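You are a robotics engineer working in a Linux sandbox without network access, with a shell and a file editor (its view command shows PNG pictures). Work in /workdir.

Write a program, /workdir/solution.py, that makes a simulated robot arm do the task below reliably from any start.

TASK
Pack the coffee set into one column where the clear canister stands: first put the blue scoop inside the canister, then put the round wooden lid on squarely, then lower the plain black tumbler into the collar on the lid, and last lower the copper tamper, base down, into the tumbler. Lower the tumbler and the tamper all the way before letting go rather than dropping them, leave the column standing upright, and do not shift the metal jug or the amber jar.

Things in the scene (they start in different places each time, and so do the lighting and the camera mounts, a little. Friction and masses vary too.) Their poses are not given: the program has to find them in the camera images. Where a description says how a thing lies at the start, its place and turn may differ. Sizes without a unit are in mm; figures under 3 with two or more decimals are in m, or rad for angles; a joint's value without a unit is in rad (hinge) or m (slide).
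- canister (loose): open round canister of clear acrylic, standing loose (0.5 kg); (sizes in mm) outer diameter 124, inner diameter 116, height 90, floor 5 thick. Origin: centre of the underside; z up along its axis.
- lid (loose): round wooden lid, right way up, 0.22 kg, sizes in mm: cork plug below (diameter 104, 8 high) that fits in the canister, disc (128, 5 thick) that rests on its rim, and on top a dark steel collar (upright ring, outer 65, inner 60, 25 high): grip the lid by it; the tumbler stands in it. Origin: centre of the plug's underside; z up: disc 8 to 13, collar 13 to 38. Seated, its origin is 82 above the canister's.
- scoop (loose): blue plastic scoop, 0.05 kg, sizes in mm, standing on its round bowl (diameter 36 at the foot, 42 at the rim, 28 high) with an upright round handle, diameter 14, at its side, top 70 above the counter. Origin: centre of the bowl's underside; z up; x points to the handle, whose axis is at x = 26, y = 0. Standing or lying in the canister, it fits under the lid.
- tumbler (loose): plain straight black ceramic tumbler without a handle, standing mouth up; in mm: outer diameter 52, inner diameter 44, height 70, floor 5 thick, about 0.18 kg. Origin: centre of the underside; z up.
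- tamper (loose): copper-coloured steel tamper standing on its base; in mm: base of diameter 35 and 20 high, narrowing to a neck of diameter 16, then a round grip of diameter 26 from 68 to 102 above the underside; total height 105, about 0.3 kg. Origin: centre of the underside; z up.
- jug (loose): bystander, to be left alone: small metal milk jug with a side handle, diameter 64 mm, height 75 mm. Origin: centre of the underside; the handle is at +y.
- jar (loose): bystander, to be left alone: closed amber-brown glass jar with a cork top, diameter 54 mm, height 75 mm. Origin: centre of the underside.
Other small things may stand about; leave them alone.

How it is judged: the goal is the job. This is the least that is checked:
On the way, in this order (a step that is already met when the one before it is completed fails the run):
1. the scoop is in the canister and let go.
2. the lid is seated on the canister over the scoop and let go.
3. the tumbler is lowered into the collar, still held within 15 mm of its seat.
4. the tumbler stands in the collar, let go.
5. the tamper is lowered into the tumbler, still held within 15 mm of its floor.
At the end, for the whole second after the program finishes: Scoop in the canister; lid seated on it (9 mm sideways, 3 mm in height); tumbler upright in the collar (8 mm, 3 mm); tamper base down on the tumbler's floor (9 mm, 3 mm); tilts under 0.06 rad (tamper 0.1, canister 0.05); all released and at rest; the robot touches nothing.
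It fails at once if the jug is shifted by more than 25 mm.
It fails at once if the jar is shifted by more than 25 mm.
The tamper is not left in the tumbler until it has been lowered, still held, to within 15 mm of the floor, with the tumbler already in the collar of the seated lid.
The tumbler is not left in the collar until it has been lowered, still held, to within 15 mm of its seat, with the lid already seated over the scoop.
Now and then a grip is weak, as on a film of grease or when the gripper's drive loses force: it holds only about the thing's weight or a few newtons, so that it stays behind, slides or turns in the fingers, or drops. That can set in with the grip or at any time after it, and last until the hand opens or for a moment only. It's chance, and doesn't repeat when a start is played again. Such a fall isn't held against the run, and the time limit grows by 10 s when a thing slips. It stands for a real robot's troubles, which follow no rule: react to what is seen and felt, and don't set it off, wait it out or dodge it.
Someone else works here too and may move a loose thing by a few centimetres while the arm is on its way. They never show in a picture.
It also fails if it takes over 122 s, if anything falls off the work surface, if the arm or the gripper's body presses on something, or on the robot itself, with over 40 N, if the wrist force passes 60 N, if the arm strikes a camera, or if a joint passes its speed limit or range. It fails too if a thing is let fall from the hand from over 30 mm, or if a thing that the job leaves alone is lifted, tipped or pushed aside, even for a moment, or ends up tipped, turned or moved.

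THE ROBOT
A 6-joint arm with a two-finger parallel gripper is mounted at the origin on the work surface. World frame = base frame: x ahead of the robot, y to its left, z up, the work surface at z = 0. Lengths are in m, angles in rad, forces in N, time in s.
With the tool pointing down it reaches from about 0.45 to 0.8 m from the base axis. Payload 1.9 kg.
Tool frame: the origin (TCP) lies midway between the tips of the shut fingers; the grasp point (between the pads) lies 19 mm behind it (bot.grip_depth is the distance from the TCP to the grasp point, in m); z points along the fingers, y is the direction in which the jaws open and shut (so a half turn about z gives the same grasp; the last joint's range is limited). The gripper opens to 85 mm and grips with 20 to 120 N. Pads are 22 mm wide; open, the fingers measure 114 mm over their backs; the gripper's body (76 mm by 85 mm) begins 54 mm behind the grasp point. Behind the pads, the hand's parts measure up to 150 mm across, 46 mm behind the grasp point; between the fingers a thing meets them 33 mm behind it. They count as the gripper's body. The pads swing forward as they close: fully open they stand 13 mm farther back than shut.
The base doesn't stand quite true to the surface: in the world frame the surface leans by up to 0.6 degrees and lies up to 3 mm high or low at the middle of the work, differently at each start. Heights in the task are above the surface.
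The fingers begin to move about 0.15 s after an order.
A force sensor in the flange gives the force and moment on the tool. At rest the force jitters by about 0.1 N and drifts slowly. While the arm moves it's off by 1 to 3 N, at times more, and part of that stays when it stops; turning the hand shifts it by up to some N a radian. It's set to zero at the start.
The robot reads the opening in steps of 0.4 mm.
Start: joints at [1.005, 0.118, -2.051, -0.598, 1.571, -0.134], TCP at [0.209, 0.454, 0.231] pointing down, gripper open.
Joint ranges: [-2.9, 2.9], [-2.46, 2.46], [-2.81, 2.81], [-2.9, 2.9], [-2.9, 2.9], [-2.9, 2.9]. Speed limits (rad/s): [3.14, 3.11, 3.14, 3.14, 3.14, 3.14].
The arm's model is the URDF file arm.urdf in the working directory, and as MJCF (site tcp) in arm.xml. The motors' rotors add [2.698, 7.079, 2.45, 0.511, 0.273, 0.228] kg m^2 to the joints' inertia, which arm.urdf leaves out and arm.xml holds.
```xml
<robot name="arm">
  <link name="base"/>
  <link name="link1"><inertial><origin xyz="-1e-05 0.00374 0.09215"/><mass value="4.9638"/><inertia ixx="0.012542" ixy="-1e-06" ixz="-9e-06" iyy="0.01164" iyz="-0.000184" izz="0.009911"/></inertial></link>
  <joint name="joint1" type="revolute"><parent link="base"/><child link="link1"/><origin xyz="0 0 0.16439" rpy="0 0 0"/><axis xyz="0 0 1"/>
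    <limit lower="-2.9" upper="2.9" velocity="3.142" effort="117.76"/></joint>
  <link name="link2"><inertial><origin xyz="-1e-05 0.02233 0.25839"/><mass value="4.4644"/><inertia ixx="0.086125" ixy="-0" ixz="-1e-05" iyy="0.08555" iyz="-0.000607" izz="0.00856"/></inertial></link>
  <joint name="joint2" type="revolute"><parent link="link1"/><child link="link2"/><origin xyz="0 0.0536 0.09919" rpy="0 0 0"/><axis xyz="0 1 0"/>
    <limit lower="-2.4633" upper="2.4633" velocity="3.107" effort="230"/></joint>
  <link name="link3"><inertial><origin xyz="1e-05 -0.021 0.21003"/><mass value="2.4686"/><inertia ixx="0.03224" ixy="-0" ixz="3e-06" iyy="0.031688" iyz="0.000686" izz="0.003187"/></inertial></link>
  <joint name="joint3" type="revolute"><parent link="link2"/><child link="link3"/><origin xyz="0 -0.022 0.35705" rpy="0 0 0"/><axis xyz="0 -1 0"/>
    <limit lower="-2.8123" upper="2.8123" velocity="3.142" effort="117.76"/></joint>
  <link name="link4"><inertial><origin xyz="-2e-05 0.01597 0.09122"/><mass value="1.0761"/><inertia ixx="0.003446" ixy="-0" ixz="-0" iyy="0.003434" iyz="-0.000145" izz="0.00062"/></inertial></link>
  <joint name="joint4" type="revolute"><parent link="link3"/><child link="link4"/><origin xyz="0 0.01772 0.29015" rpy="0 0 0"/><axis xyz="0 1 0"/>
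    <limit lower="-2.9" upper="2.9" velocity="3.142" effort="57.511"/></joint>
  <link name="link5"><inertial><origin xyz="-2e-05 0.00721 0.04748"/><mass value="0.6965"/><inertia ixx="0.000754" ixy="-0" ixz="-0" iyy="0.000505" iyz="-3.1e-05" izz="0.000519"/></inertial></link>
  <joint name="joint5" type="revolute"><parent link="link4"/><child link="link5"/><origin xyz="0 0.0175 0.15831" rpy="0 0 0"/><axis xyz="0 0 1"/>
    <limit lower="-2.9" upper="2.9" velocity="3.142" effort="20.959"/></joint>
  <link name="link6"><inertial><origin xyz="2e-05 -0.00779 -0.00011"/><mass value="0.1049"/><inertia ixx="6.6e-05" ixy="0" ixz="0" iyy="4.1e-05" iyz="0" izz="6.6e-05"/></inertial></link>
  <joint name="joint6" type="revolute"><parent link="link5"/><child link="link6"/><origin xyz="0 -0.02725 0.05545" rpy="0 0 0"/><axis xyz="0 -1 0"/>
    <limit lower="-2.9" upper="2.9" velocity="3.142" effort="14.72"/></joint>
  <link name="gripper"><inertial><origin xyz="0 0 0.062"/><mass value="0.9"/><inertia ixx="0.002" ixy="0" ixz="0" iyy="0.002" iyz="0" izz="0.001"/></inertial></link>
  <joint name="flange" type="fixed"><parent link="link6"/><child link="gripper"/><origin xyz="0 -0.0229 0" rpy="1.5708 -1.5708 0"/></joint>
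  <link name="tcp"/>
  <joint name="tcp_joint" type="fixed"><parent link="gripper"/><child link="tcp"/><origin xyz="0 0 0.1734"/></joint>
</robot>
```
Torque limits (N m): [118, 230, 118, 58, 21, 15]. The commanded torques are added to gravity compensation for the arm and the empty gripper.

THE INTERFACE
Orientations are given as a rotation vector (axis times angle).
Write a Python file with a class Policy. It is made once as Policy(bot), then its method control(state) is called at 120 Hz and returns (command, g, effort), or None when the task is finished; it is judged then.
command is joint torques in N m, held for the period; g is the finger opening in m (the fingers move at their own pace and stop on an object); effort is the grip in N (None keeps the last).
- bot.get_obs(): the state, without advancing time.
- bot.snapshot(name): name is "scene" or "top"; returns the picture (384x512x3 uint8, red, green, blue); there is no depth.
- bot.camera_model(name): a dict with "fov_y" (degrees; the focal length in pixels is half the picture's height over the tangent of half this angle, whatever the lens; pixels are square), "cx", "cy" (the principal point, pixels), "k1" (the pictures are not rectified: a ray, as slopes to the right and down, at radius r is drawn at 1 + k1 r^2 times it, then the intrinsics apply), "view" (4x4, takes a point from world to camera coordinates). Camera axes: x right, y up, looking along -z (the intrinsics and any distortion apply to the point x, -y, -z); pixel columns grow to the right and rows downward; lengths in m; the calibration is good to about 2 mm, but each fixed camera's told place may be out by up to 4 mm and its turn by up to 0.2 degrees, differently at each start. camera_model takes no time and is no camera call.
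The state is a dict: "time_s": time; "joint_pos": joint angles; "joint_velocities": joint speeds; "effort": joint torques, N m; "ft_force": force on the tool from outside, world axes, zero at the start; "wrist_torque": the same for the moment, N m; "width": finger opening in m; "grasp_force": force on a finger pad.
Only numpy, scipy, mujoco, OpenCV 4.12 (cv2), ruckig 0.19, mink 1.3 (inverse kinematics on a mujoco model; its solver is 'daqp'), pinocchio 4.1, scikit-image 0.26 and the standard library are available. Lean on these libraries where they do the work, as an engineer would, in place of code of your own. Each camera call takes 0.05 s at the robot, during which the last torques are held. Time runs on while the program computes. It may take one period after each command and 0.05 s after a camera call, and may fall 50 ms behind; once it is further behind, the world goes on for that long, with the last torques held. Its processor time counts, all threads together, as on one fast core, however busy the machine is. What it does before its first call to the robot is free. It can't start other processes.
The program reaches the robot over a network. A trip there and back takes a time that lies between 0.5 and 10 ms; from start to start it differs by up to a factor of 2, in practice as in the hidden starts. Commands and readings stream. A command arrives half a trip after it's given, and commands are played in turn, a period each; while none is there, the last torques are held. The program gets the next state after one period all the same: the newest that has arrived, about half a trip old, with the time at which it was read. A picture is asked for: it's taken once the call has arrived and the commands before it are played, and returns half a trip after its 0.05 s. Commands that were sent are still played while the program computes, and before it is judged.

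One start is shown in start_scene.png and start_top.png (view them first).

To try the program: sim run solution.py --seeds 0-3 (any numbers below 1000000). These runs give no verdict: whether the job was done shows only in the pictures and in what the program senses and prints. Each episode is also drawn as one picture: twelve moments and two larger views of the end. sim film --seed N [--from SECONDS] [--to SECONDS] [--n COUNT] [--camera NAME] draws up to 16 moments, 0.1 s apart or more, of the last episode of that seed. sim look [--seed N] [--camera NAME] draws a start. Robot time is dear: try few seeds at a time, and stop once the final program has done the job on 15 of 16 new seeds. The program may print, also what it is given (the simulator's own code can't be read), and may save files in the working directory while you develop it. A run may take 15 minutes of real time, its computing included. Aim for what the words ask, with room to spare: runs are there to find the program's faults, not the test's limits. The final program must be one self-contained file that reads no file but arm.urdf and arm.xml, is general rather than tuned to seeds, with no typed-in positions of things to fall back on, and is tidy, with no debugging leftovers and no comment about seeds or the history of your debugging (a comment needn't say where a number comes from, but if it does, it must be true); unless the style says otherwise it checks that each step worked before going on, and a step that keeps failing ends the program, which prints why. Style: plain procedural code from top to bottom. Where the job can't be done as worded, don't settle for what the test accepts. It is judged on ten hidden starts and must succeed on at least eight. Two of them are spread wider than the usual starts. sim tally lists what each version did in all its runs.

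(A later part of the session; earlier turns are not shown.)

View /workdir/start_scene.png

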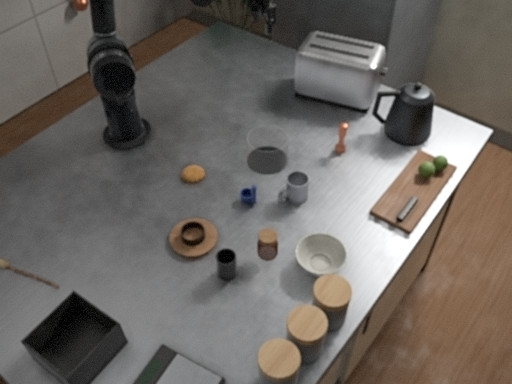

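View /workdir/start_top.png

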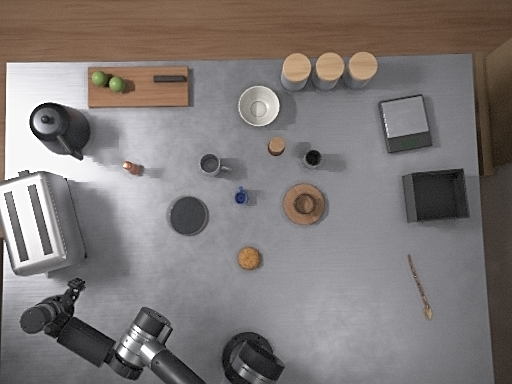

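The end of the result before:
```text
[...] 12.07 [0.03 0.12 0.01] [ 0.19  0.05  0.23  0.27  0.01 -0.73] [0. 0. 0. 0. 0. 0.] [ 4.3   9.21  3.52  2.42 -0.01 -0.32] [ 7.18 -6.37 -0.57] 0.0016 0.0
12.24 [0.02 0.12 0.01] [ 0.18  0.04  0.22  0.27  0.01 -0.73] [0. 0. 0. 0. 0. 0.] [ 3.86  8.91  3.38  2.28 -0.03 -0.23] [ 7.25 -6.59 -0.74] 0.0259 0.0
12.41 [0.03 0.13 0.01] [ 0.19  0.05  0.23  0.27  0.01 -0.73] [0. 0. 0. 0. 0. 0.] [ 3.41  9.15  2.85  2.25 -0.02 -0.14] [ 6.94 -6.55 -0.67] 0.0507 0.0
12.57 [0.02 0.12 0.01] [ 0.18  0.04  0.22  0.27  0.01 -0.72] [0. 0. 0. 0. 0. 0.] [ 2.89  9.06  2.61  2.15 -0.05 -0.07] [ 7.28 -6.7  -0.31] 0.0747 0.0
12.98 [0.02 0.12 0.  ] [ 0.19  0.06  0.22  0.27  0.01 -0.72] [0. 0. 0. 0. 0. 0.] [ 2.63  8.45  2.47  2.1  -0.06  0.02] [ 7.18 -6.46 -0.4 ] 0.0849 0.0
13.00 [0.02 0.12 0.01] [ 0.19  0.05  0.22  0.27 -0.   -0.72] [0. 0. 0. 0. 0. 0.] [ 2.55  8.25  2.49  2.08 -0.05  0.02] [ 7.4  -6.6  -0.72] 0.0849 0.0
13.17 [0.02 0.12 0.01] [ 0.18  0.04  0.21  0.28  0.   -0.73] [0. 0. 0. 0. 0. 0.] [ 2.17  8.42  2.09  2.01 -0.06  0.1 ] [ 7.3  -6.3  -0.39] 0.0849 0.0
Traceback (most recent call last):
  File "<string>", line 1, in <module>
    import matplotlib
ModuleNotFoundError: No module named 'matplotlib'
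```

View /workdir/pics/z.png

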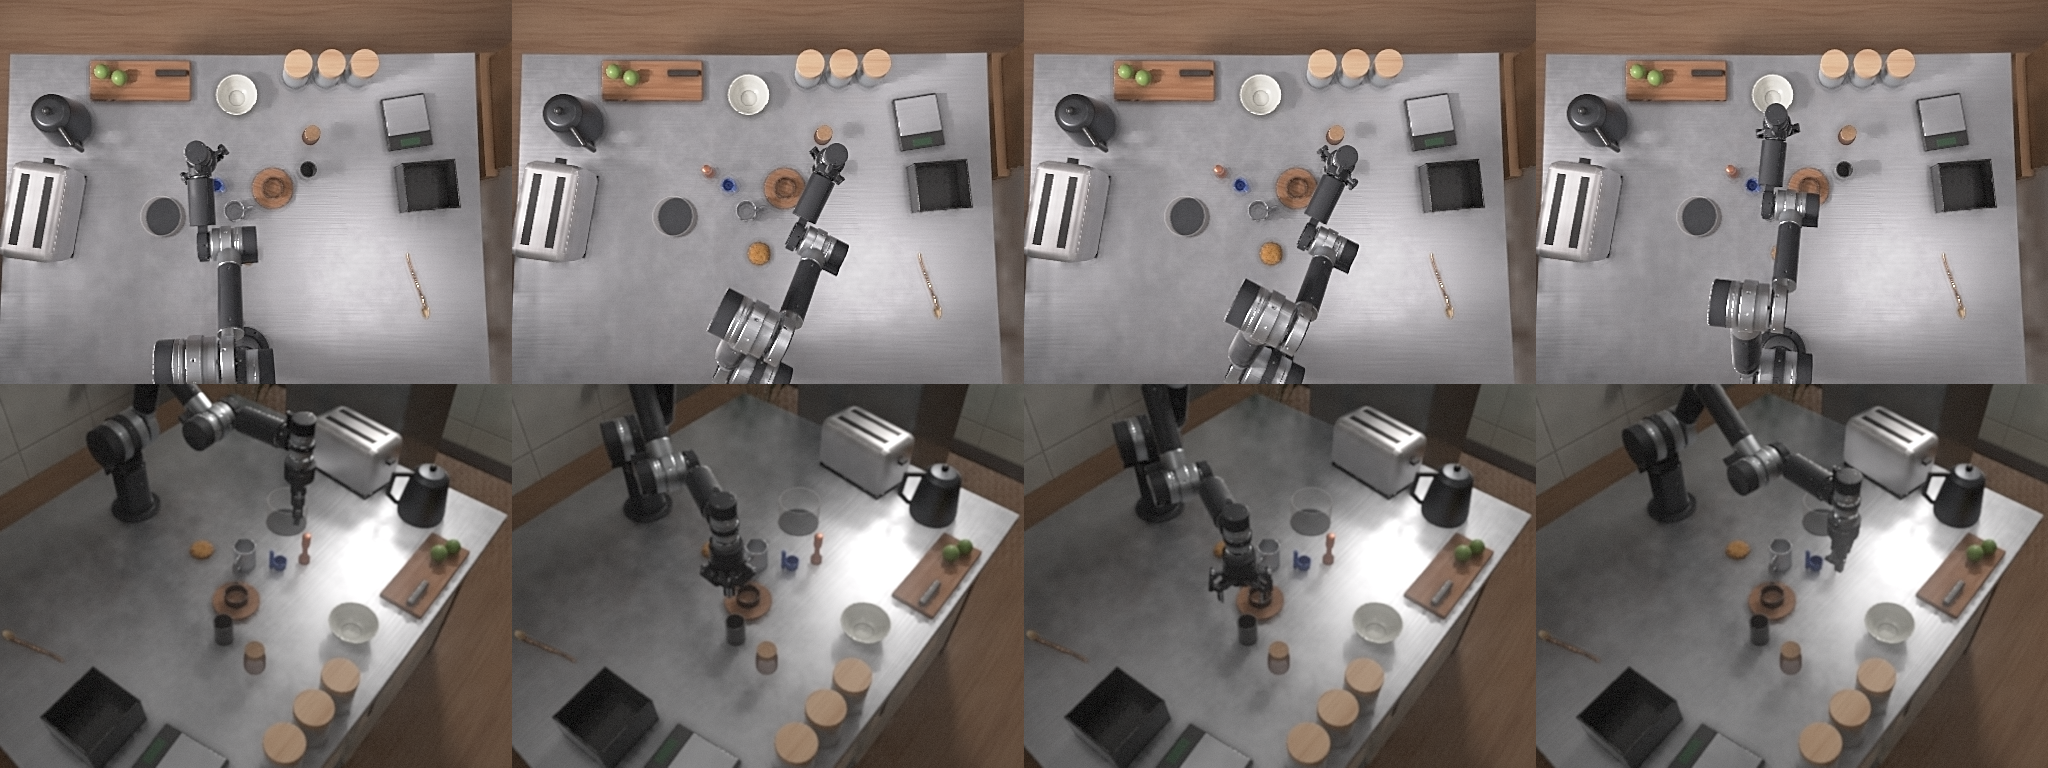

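```bash
cd /workdir; cat > dev/vis.py <<'E'
import cv2, numpy as np
from types import SimpleNamespace as NS
from scipy.spatial.transform import Rotation
from scipy.optimize import least_squares
cv2.setNumThreads(1)
MM=1e-3
def rot(v): return cv2.Rodrigues(np.asarray(v,float))[0]
def turned(profile,x=0):
    a=np.linspace(0,2*np.pi,32,endpoint=False)
    rings=[np.c_[x+r*np.cos(a),r*np.sin(a),np.full(32,z)]*MM for r,z in profile]
    return [np.vstack(p) for p in zip(rings,rings[1:])]
def cyl(r,a,b,x=0): return turned([(r,a),(r,b)],x)
BODY=dict(
 canister=cyl(62,0,90), lid=cyl(52,0,8)+cyl(64,8,13)+cyl(32.5,13,38),
 scoop=turned([(18,0),(21,28)])+cyl(7,10,70,26), tumbler=cyl(26,0,70),
 tamper=turned([(17.5,0),(17.5,20),(8,36),(8,52),(13,68),(13,102),(8,105)]),
 jug=cyl(32,0,75), jar=cyl(27,0,62)+cyl(25,62,75))
MARKS=dict(canister=[(cyl(54,5,5.5),'dark')], lid=[(BODY['lid'],'warm')], scoop=[(BODY['scoop'],'blue')],
 tumbler=[(BODY['tumbler'],'dark'),(cyl(23,69.5,70),'dark')], tamper=[(BODY['tamper'],'warm')],
 jar=[(BODY['jar'],'warm')], jug=[(BODY['jug'],'any'),(cyl(28,74.5,75),'any')])
def project(cam,P):
    c=np.asarray(P)@cam.R.T+cam.t
    s=c[...,:2]/c[...,2:]
    return cam.f*s*(1+cam.k1*(s*s).sum(-1,keepdims=True))+cam.c
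def make_cam(m,fix=np.zeros(6)):
    V=np.diag([1,-1,-1.])@np.asarray(m['view'])[:3]
    eye=-V[:,:3].T@V[:,3]+fix[:3]; R=rot(fix[3:])@V[:,:3]
    return NS(R=R,t=-R@eye,eye=eye,f=192/np.tan(np.radians(m['fov_y'])/2),c=np.array([m['cx'],m['cy']]),k1=m['k1'])
def channels(img):
    img=np.asarray(img,np.float32)
    mid=img[100:280:4,130:380:4].reshape(-1,3)
    img=img*(128/np.median(mid,0))
    r,g,b=cv2.split(cv2.GaussianBlur(img,(0,0),.6))
    l=(r+g+b)/3
    return dict(dark=-l/12,any=l/12,warm=(r-b)/6,blue=(b-(r+g)/2)/6)
def outline(cam,pieces,R,p):
    polys=[project(cam,P@R.T+p) for P in pieces]
    al=np.vstack(polys); o=al.min(0)-1; S=6
    w,h=((al.max(0)+1-o)*S).astype(int)
    m=np.zeros((h,w),np.uint8)
    for P in polys: cv2.fillConvexPoly(m,cv2.convexHull(np.round((P-o)*S*16).astype(np.int32)),1,shift=4)
    c=max(cv2.findContours(m,cv2.RETR_EXTERNAL,cv2.CHAIN_APPROX_NONE)[0],key=len)[:,0].astype(float)
    c=sum(np.roll(c,k,0) for k in range(-2,3))/5
    t=np.roll(c,-3,0)-np.roll(c,3,0)
    s=np.cumsum(np.linalg.norm(c-np.roll(c,1,0),axis=1))
    i=np.searchsorted(s,np.linspace(0,s[-1],72,endpoint=False))
    n=np.c_[-t[i,1],t[i,0]]; n/=np.linalg.norm(n,axis=1,keepdims=True)+1e-9
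    return c[i]/S+o,n
def sample(im,uv):
    return cv2.remap(im,uv.astype(np.float32),None,cv2.INTER_LINEAR,borderMode=cv2.BORDER_REPLICATE)
def scan(cam,ch,kind,R,p,offs,d):
    c=p+R[:,2]*BODY[kind][-1][:,2].max()/2
    sh=(project(cam,c+offs)-project(cam,c))[:,None]
    tot=0
    for pieces,name in MARKS[kind]:
        pts,n=outline(cam,pieces,R,p)
        g=sample(ch[name],pts-d*n+sh)-sample(ch[name],pts+d*n+sh)
        if name=='any': g=abs(g)
        tot=tot+(g/(1+abs(g))).mean(1)
    return tot/len(MARKS[kind])
def grid(r,s):
    a=np.arange(-round(r/s),round(r/s)+1)*s
    x,y=np.meshgrid(a,a); return np.c_[x.ravel(),y.ravel(),0*x.ravel()]
def fit(cam,ch,kind,R,p,r):
    for r,s,d in ((r,2*MM,1.5),(2*MM,.3*MM,1.)):
        g=grid(r,s); sc=scan(cam,ch,kind,R,p,g,d); p=p+g[sc.argmax()]
    return p,sc.max()
def find(cams,chs,kind,taken):
    G=[];S=[]
    for x in np.arange(.35,.81,.15):
        for y in np.arange(-.45,.46,.15):
            p=np.array([x,y,0]); g=grid(.075,.005)
            G.append(p+g); S.append(scan(cams[0],chs[0],kind,np.eye(3),p,g,2))
    G=np.vstack(G);S=np.hstack(S)
    for q,r in taken: S[np.linalg.norm((G-q)[:,:2],axis=1)<r]=-1
    out=[]
    for k in range(5):
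        p=G[S.argmax()]; S[np.linalg.norm(G-p,axis=1)<.03]=-1
        best=None
        for yaw in (np.arange(16)*np.pi/8 if kind=='scoop' and k<1 else [0]):
            R=rot([0,0,yaw])
            a,sa=fit(cams[0],chs[0],kind,R,p,.008); b,sb=fit(cams[1],chs[1],kind,R,a,.016)
            if best is None or sa+sb>best[0]: best=(sa+sb,sa,sb,a,b,R)
        out.append(best)
    return sorted(out,key=lambda o:-o[0])
E
cat > dev/t1.py <<'E'
import sys,glob,pickle,time; sys.path.insert(0,'dev')
from vis import *
np.set_printoptions(precision=1,suppress=True,linewidth=200)
res=[];crops=[]
for i,f in enumerate(sorted(glob.glob('data/g*.pkl'))):
    d=pickle.load(open(f,'rb')); t=time.time()
    cams=[make_cam(d[n]['cam']) for n in('top','scene')]; ims=[np.mean(d[n]['imgs'][:2],0) for n in('top','scene')]; chs=[channels(x) for x in ims]
    taken=[];row={};cr=[]
    for k,r in dict(lid=64,scoop=21,canister=62,jar=27,tamper=17,tumbler=26,jug=32).items():
        o=find(cams,chs,k,[(q,(rr+r-5)*MM) for q,rr in taken]); b=o[0]; taken.append((b[3],r)); row[k]=b
        print(i,k.ljust(8),'%.2f %.2f | %.2f %.2f'%(b[1],b[2],o[1][1],o[1][2]),b[3][:2]*1e3,(b[4]-b[3])[:2]*1e3)
        for c,im,p in zip(cams,ims,b[3:5]):
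            u=np.round(project(c,p+[0,0,.035])).astype(int)-27
            z=cv2.resize(im[u[1]:u[1]+54,u[0]:u[0]+54,::-1].astype('uint8'),None,fx=5,fy=5,interpolation=cv2.INTER_CUBIC)
            for pieces,_ in MARKS[k]:
                for q in outline(c,pieces,b[5],p)[0][::2]: cv2.circle(z,tuple(np.round((q-u+.5)*5-.5).astype(int)),1,(0,255,0),-1)
            cr.append(z)
    crops.append(np.vstack([np.hstack(cr[0::2]),np.hstack(cr[1::2])]))
    res.append(row); print(time.time()-t)
pickle.dump(res,open('data/res.pkl','wb'))
cv2.imwrite('pics/z.png',np.vstack([crops[i] for i in (0,16,8)]))
E
python dev/t1.py
```

View /workdir/pics/z.png

```text
0 lid      0.76 0.74 | 0.39 0.41 [373.6 251.7] [ 3.4 -6.8]
0 scoop    0.71 0.78 | 0.26 0.45 [564.8 315. ] [ 3.7 -5.7]
0 canister 0.59 0.40 | 0.43 0.45 [ 531.1 -275.9] [-8.3  3.7]
0 jar      0.75 0.74 | 0.79 0.52 [594.7 -97. ] [ 0.3 -5.7]
0 tamper   0.73 0.81 | 0.61 0.33 [668.6 158.6] [ 5.7 -7.7]
0 tumbler  0.76 0.74 | 0.47 0.37 [530.   12.7] [ 2.3 -9.4]
0 jug      0.65 0.60 | 0.51 0.44 [ 655.8 -191.1] [  8.  -12.6]
1.461749792098999
1 lid      0.75 0.76 | 0.38 0.47 [ 518.6 -263. ] [ 2.  -2.9]
1 scoop    0.72 0.73 | 0.30 0.28 [509.9  11. ] [ 0.3 -3.2]
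1 canister 0.53 0.41 | 0.40 0.37 [381.7 282.4] [-2.8 -9.2]
1 jar      0.69 0.68 | 0.78 0.49 [ 635.8 -227. ] [ 0.3 -0.8]
1 tamper   0.74 0.78 | 0.58 0.30 [452.7 -95.6] [ 1.7 -2.8]
1 tumbler  0.80 0.75 | 0.53 0.45 [569.5 353.3] [ 6. -4.]
1 jug      0.70 0.66 | 0.53 0.46 [582.8  79.1] [ 4.6 -3.7]
1.1309332847595215
2 lid      0.78 0.74 | 0.40 0.32 [ 448.3 -296.1] [2.3 3.4]
2 scoop    0.68 0.55 | 0.29 0.28 [559.8  91.6] [-2.   5.7]
2 canister 0.54 0.39 | 0.40 0.35 [482.9 267.9] [-2.8 10.3]
2 jar      0.74 0.63 | 0.80 0.46 [ 626.4 -266.4] [0.3 5.7]
2 tamper   0.71 0.68 | 0.58 0.33 [620.6 180. ] [0.  5.7]
2 tumbler  0.67 0.80 | 0.53 0.44 [656.7 239.7] [1.2 8.5]
2 jug      0.63 0.66 | 0.52 0.56 [605.1 -89.1] [2.8 3.4]
0.9844849109649658
3 lid      0.75 0.73 | 0.36 0.42 [447.7 237.4] [ 4.3 -6.6]
3 scoop    0.69 0.74 | 0.38 0.29 [584.  368.1] [ 3.1 -8.3]
3 canister 0.65 0.41 | 0.44 0.41 [ 566.2 -342.6] [-8.9 -5.4]
3 jar      0.73 0.71 | 0.78 0.46 [651.7 111.4] [-2.3 -3.7]
3 tamper   0.73 0.76 | 0.61 0.30 [472.1  57.3] [ 2.  -8.3]
3 tumbler  0.71 0.75 | 0.52 0.32 [ 672.7 -109.2] [ 3.7 -2. ]
3 jug      0.66 0.61 | 0.51 0.51 [ 644.7 -208. ] [ 4. -4.]
0.9919159412384033
4 lid      0.72 0.74 | 0.36 0.41 [378.  345.9] [-4.  -1.4]
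4 scoop    0.38 0.64 | 0.39 0.36 [625.9 132.4] [-10.3  -2.2]
4 canister 0.41 0.41 | 0.38 0.44 [ 452.9 -213.8] [-13.4   9.2]
4 jar      0.63 0.67 | 0.77 0.51 [650.5 260.2] [-8.6 -1.7]
4 tamper   0.72 0.79 | 0.54 0.31 [508.3 -82.7] [-4.9 -1.1]
4 tumbler  0.66 0.77 | 0.44 0.30 [594.2 -96.7] [-8.  -0.3]
4 jug      0.62 0.59 | 0.56 0.41 [ 642.8 -266.9] [-1.4 -2.3]
0.9806466102600098
5 lid      0.69 0.75 | 0.35 0.39 [ 508.6 -343.9] [ 5.7 -4.6]
5 scoop    0.66 0.75 | 0.33 0.28 [670.1  25.3] [ 0.  -1.7]
5 canister 0.44 0.42 | 0.36 0.36 [410.9 221.9] [ 3.9 -5.9]
5 jar      0.65 0.63 | 0.74 0.48 [595. -70.] [-0.3 -0.9]
5 tamper   0.66 0.78 | 0.51 0.31 [617.1 294.4] [ 1.7 -2. ]
5 tumbler  0.76 0.65 | 0.43 0.34 [456.7 103.3] [ 3.7 -5.4]
5 jug      0.61 0.65 | 0.54 0.35 [ 607. -242.] [ 8.  -6.3]
0.9961953163146973
6 lid      0.76 0.66 | 0.37 0.39 [391.1 308.6] [0.  1.7]
6 scoop    0.72 0.67 | 0.39 0.26 [527.2  85.1] [-2.3  4.9]
6 canister 0.63 0.36 | 0.48 0.36 [ 580.9 -263.6] [-13.9  16.1]
6 jar      0.69 0.59 | 0.80 0.45 [632.1 305.8] [-4.8  5.9]
6 tamper   0.72 0.69 | 0.57 0.31 [703.8 -20.6] [-2.3  2.6]
6 tumbler  0.84 0.67 | 0.42 0.34 [653.9 204.7] [-0.9  2. ]
6 jug      0.66 0.62 | 0.61 0.35 [ 533.2 -378.8] [ 1.4 -0.3]
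0.9844763278961182
7 lid      0.79 0.74 | 0.41 0.41 [381.1 273.3] [4.  7.4]
7 scoop    0.74 0.73 | 0.41 0.63 [ 698.3 -161.7] [ 2.  12.3]
7 canister 0.61 0.38 | 0.44 0.29 [ 380.  -333.3] [-2.5  6.6]
7 jar      0.72 0.71 | 0.79 0.49 [647.7  65.8] [ 0.  10.3]
7 tamper   0.76 0.78 | 0.62 0.33 [437.1 -60. ] [0.6 9.7]
7 tumbler  0.83 0.70 | 0.56 0.37 [627.  263.3] [2.6 8.3]
7 jug      0.70 0.61 | 0.50 0.54 [589.7 -91.5] [3.7 8. ]
1.0606257915496826
8 lid      0.73 0.65 | 0.35 0.30 [ 338.3 -281.4] [ 7.7 -6.6]
8 scoop    0.58 0.45 | 0.27 0.22 [630.  135.3] [  6.6 -14.1]
8 canister 0.46 0.36 | 0.39 0.30 [429.1 179.1] [  8.1 -12.8]
8 jar      0.77 0.55 | 0.50 0.37 [588.3 -95. ] [ 3.8 -4.1]
8 tamper   0.71 0.74 | 0.41 0.25 [650.   39.7] [ 4.9 -4.6]
8 tumbler  0.46 0.80 | 0.35 0.67 [ 640.6 -170.6] [-0.3 -0.9]
8 jug      0.54 0.70 | 0.53 0.45 [402.5 -26.9] [ 4.9 -5.2]
1.0255248546600342
9 lid      0.77 0.75 | 0.40 0.45 [365.6 290.3] [-7.7 -1.4]
9 scoop    0.67 0.62 | 0.31 0.15 [640.1 103.6] [-9.4 -0.3]
9 canister 0.62 0.38 | 0.41 0.37 [ 347.3 -318.9] [-12.3   5.9]
9 jar      0.73 0.66 | 0.79 0.49 [463.8  21.4] [-8.5  0. ]
9 tamper   0.73 0.76 | 0.55 0.33 [ 665.8 -239.7] [-7.1 -2.3]
9 tumbler  0.67 0.81 | 0.51 0.71 [560.   35.6] [-11.1  -2.6]
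9 jug      0.72 0.77 | 0.45 0.62 [604.1 278. ] [-4.9 -2.9]
1.0019567012786865
10 lid      0.79 0.76 | 0.39 0.40 [508.  272.3] [1.4 3.2]
10 scoop    0.73 0.74 | 0.43 0.33 [604.2  65.7] [2.8 2.6]
10 canister 0.58 0.45 | 0.40 0.37 [ 601.6 -110.6] [-8.3  9.5]
10 jar      0.70 0.71 | 0.80 0.51 [675. -17.] [-3.1  3.1]
10 tamper   0.71 0.76 | 0.61 0.32 [ 695.  -183.6] [ 2.3 -0.3]
10 tumbler  0.80 0.69 | 0.47 0.39 [624.4 300.3] [3.7 2.3]
10 jug      0.72 0.57 | 0.52 0.46 [432.9  33.5] [ 5.7 -1.4]
1.0402257442474365
11 lid      0.77 0.69 | 0.38 0.35 [513.8 -90.6] [-12.6   5.7]
11 scoop    0.70 0.57 | 0.22 0.27 [523.3  89.3] [-14.6   6.9]
11 canister 0.61 0.40 | 0.32 0.49 [426.1 258.5] [ -1.8 -15.1]
11 jar      0.71 0.59 | 0.78 0.45 [ 681.1 -214.4] [-11.7   3.4]
11 tamper   0.74 0.70 | 0.54 0.30 [565.8 150.6] [-14.    8.3]
11 tumbler  0.69 0.68 | 0.42 0.42 [ 564.  -199.1] [-8.9  1.7]
11 jug      0.60 0.61 | 0.49 0.43 [439.1  29.1] [-11.4   7.1]
0.980858325958252
12 lid      0.74 0.70 | 0.36 0.39 [457.1 241.1] [ 2.  -3.2]
12 scoop    0.67 0.65 | 0.44 -0.00 [460.6 -32. ] [0.6 2.3]
12 canister 0.57 0.40 | 0.42 0.41 [ 364.5 -311.7] [-4.  12.6]
12 jar      0.71 0.68 | 0.79 0.47 [631.4  62.1] [-3.1  1.4]
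12 tamper   0.73 0.77 | 0.57 0.31 [ 575.  -157.7] [-0.3  1.4]
12 tumbler  0.64 0.83 | 0.52 0.75 [715.2  28.5] [-0.3  6. ]
12 jug      0.71 0.81 | 0.52 0.61 [658.  229.4] [0.  1.7]
0.973459005355835
13 lid      0.78 0.75 | 0.39 0.41 [583.  252.3] [-4.   0.6]
13 scoop    0.51 0.66 | 0.47 0.46 [ 615.6 -138. ] [ 1.2 -7.5]
13 canister 0.48 0.44 | 0.43 0.33 [ 402.7 -158.6] [-5.7  5.7]
13 jar      0.76 0.70 | 0.80 0.50 [614.1 -54.7] [-4.9  0.6]
13 tamper   0.73 0.68 | 0.60 0.33 [650.8 161.4] [-0.6 -4.6]
13 tumbler  0.68 0.69 | 0.55 0.34 [637.7  33.5] [-0.6 -1.4]
13 jug      0.68 0.53 | 0.50 0.56 [512.7  36.5] [-1.1 -1.4]
0.9598214626312256
14 lid      0.75 0.74 | 0.38 0.37 [ 511.4 -327.6] [-3.1  4.6]
14 scoop    0.69 0.60 | 0.27 0.22 [566.   19.7] [-7.4  9.1]
14 canister 0.51 0.40 | 0.34 0.48 [436.5 195.2] [ -0.6 -15.4]
14 jar      0.70 0.65 | 0.79 0.49 [ 688.8 -201.4] [-3.4  6.3]
14 tamper   0.73 0.76 | 0.58 0.35 [666.4  41.8] [-3.7  5.7]
14 tumbler  0.66 0.75 | 0.53 0.68 [ 576.4 -201.7] [-0.8  7.7]
14 jug      0.68 0.79 | 0.55 0.57 [666.1 240.5] [-4.   9.4]
0.9573359489440918
15 lid      0.78 0.77 | 0.38 0.44 [ 552.3 -301.7] [-5.1  2. ]
15 scoop    0.73 0.70 | 0.34 0.48 [ 682.  -173.7] [-7.7  5.4]
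15 canister 0.48 0.43 | 0.44 0.40 [482.1 117.7] [-18.1  -7.8]
15 jar      0.75 0.71 | 0.80 0.50 [621.1 -73.8] [-11.1   5.1]
15 tamper   0.73 0.79 | 0.60 0.31 [578.7  64.6] [-8.8  2.8]
15 tumbler  0.72 0.86 | 0.55 0.61 [676.7 255. ] [-8.  10.8]
15 jug      0.70 0.79 | 0.55 0.58 [693.  136.1] [-7.4  6.3]
1.042558193206787
16 lid      0.74 0.56 | 0.36 0.32 [488.9 267.6] [-3.4  6.6]
16 scoop    0.73 0.21 | 0.44 0.01 [612.1 188. ] [-3.1 16.6]
16 canister 0.64 0.37 | 0.42 0.26 [ 495.3 -289.4] [-13.4  14.6]
16 jar      0.72 0.65 | 0.79 0.45 [644.1  46.4] [-5.1  5.4]
16 tamper   0.71 0.72 | 0.57 0.31 [ 577.8 -105.6] [-4.   5.4]
16 tumbler  0.67 0.74 | 0.52 0.47 [ 657.4 -272.1] [-0.3  5.4]
16 jug      0.66 0.67 | 0.54 0.50 [457.4  -7.3] [-3.2  5.7]
0.9718215465545654
17 lid      0.71 0.61 | 0.34 0.29 [ 477.4 -235.6] [-0.3  5.4]
17 scoop    0.65 0.41 | 0.41 0.01 [ 685.4 -178.7] [-1.1  6.6]
17 canister 0.54 0.36 | 0.27 0.40 [485.9 143. ] [10.3  3.1]
17 jar      0.68 0.50 | 0.79 0.39 [597. 240.] [-1.1  6.3]
17 tamper   0.70 0.64 | 0.57 0.26 [ 619.4 -252.1] [-1.1  5.7]
17 tumbler  0.73 0.69 | 0.47 0.47 [534.4  11.4] [-2.5  6. ]
17 jug      0.57 0.63 | 0.53 0.37 [670.8 135. ] [0.9 4. ]
1.0105035305023193
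18 lid      0.77 0.73 | 0.39 0.44 [377.7 276.4] [-8.9  2.9]
18 scoop    0.68 0.69 | 0.39 0.23 [703.  153.9] [-8.9  3.1]
18 canister 0.59 0.40 | 0.43 0.37 [ 553.6 -172.5] [-15.7  -4.1]
18 jar      0.75 0.71 | 0.80 0.49 [648.3 -90.3] [-11.7   5.1]
18 tamper   0.73 0.78 | 0.59 0.31 [476.1  31.1] [-11.4   1.4]
18 tumbler  0.76 0.77 | 0.53 0.37 [538.  230.3] [-7.4  6. ]
18 jug      0.65 0.56 | 0.52 0.56 [ 655.9 -253.2] [-4.3  0.3]
1.0647985935211182
19 lid      0.76 0.71 | 0.37 0.27 [ 451.7 -250.9] [ 6.3 -1.2]
19 scoop    0.70 0.56 | 0.38 0.44 [ 676.  -146.4] [ 5.4 -1.4]
19 canister 0.68 0.41 | 0.40 0.39 [351.4 283.3] [ 16.1 -18.1]
19 jar      0.74 0.61 | 0.78 0.46 [ 630.8 -212.7] [ 4.3 -0.6]
19 tamper   0.72 0.71 | 0.54 0.30 [524.7  38.8] [ 4.  -2.6]
19 tumbler  0.77 0.75 | 0.43 0.68 [519.7 -58.3] [ 3.4 -0.6]
19 jug      0.60 0.78 | 0.46 0.42 [653.6 267.9] [ 8.6 -4. ]
0.949988603591919
```

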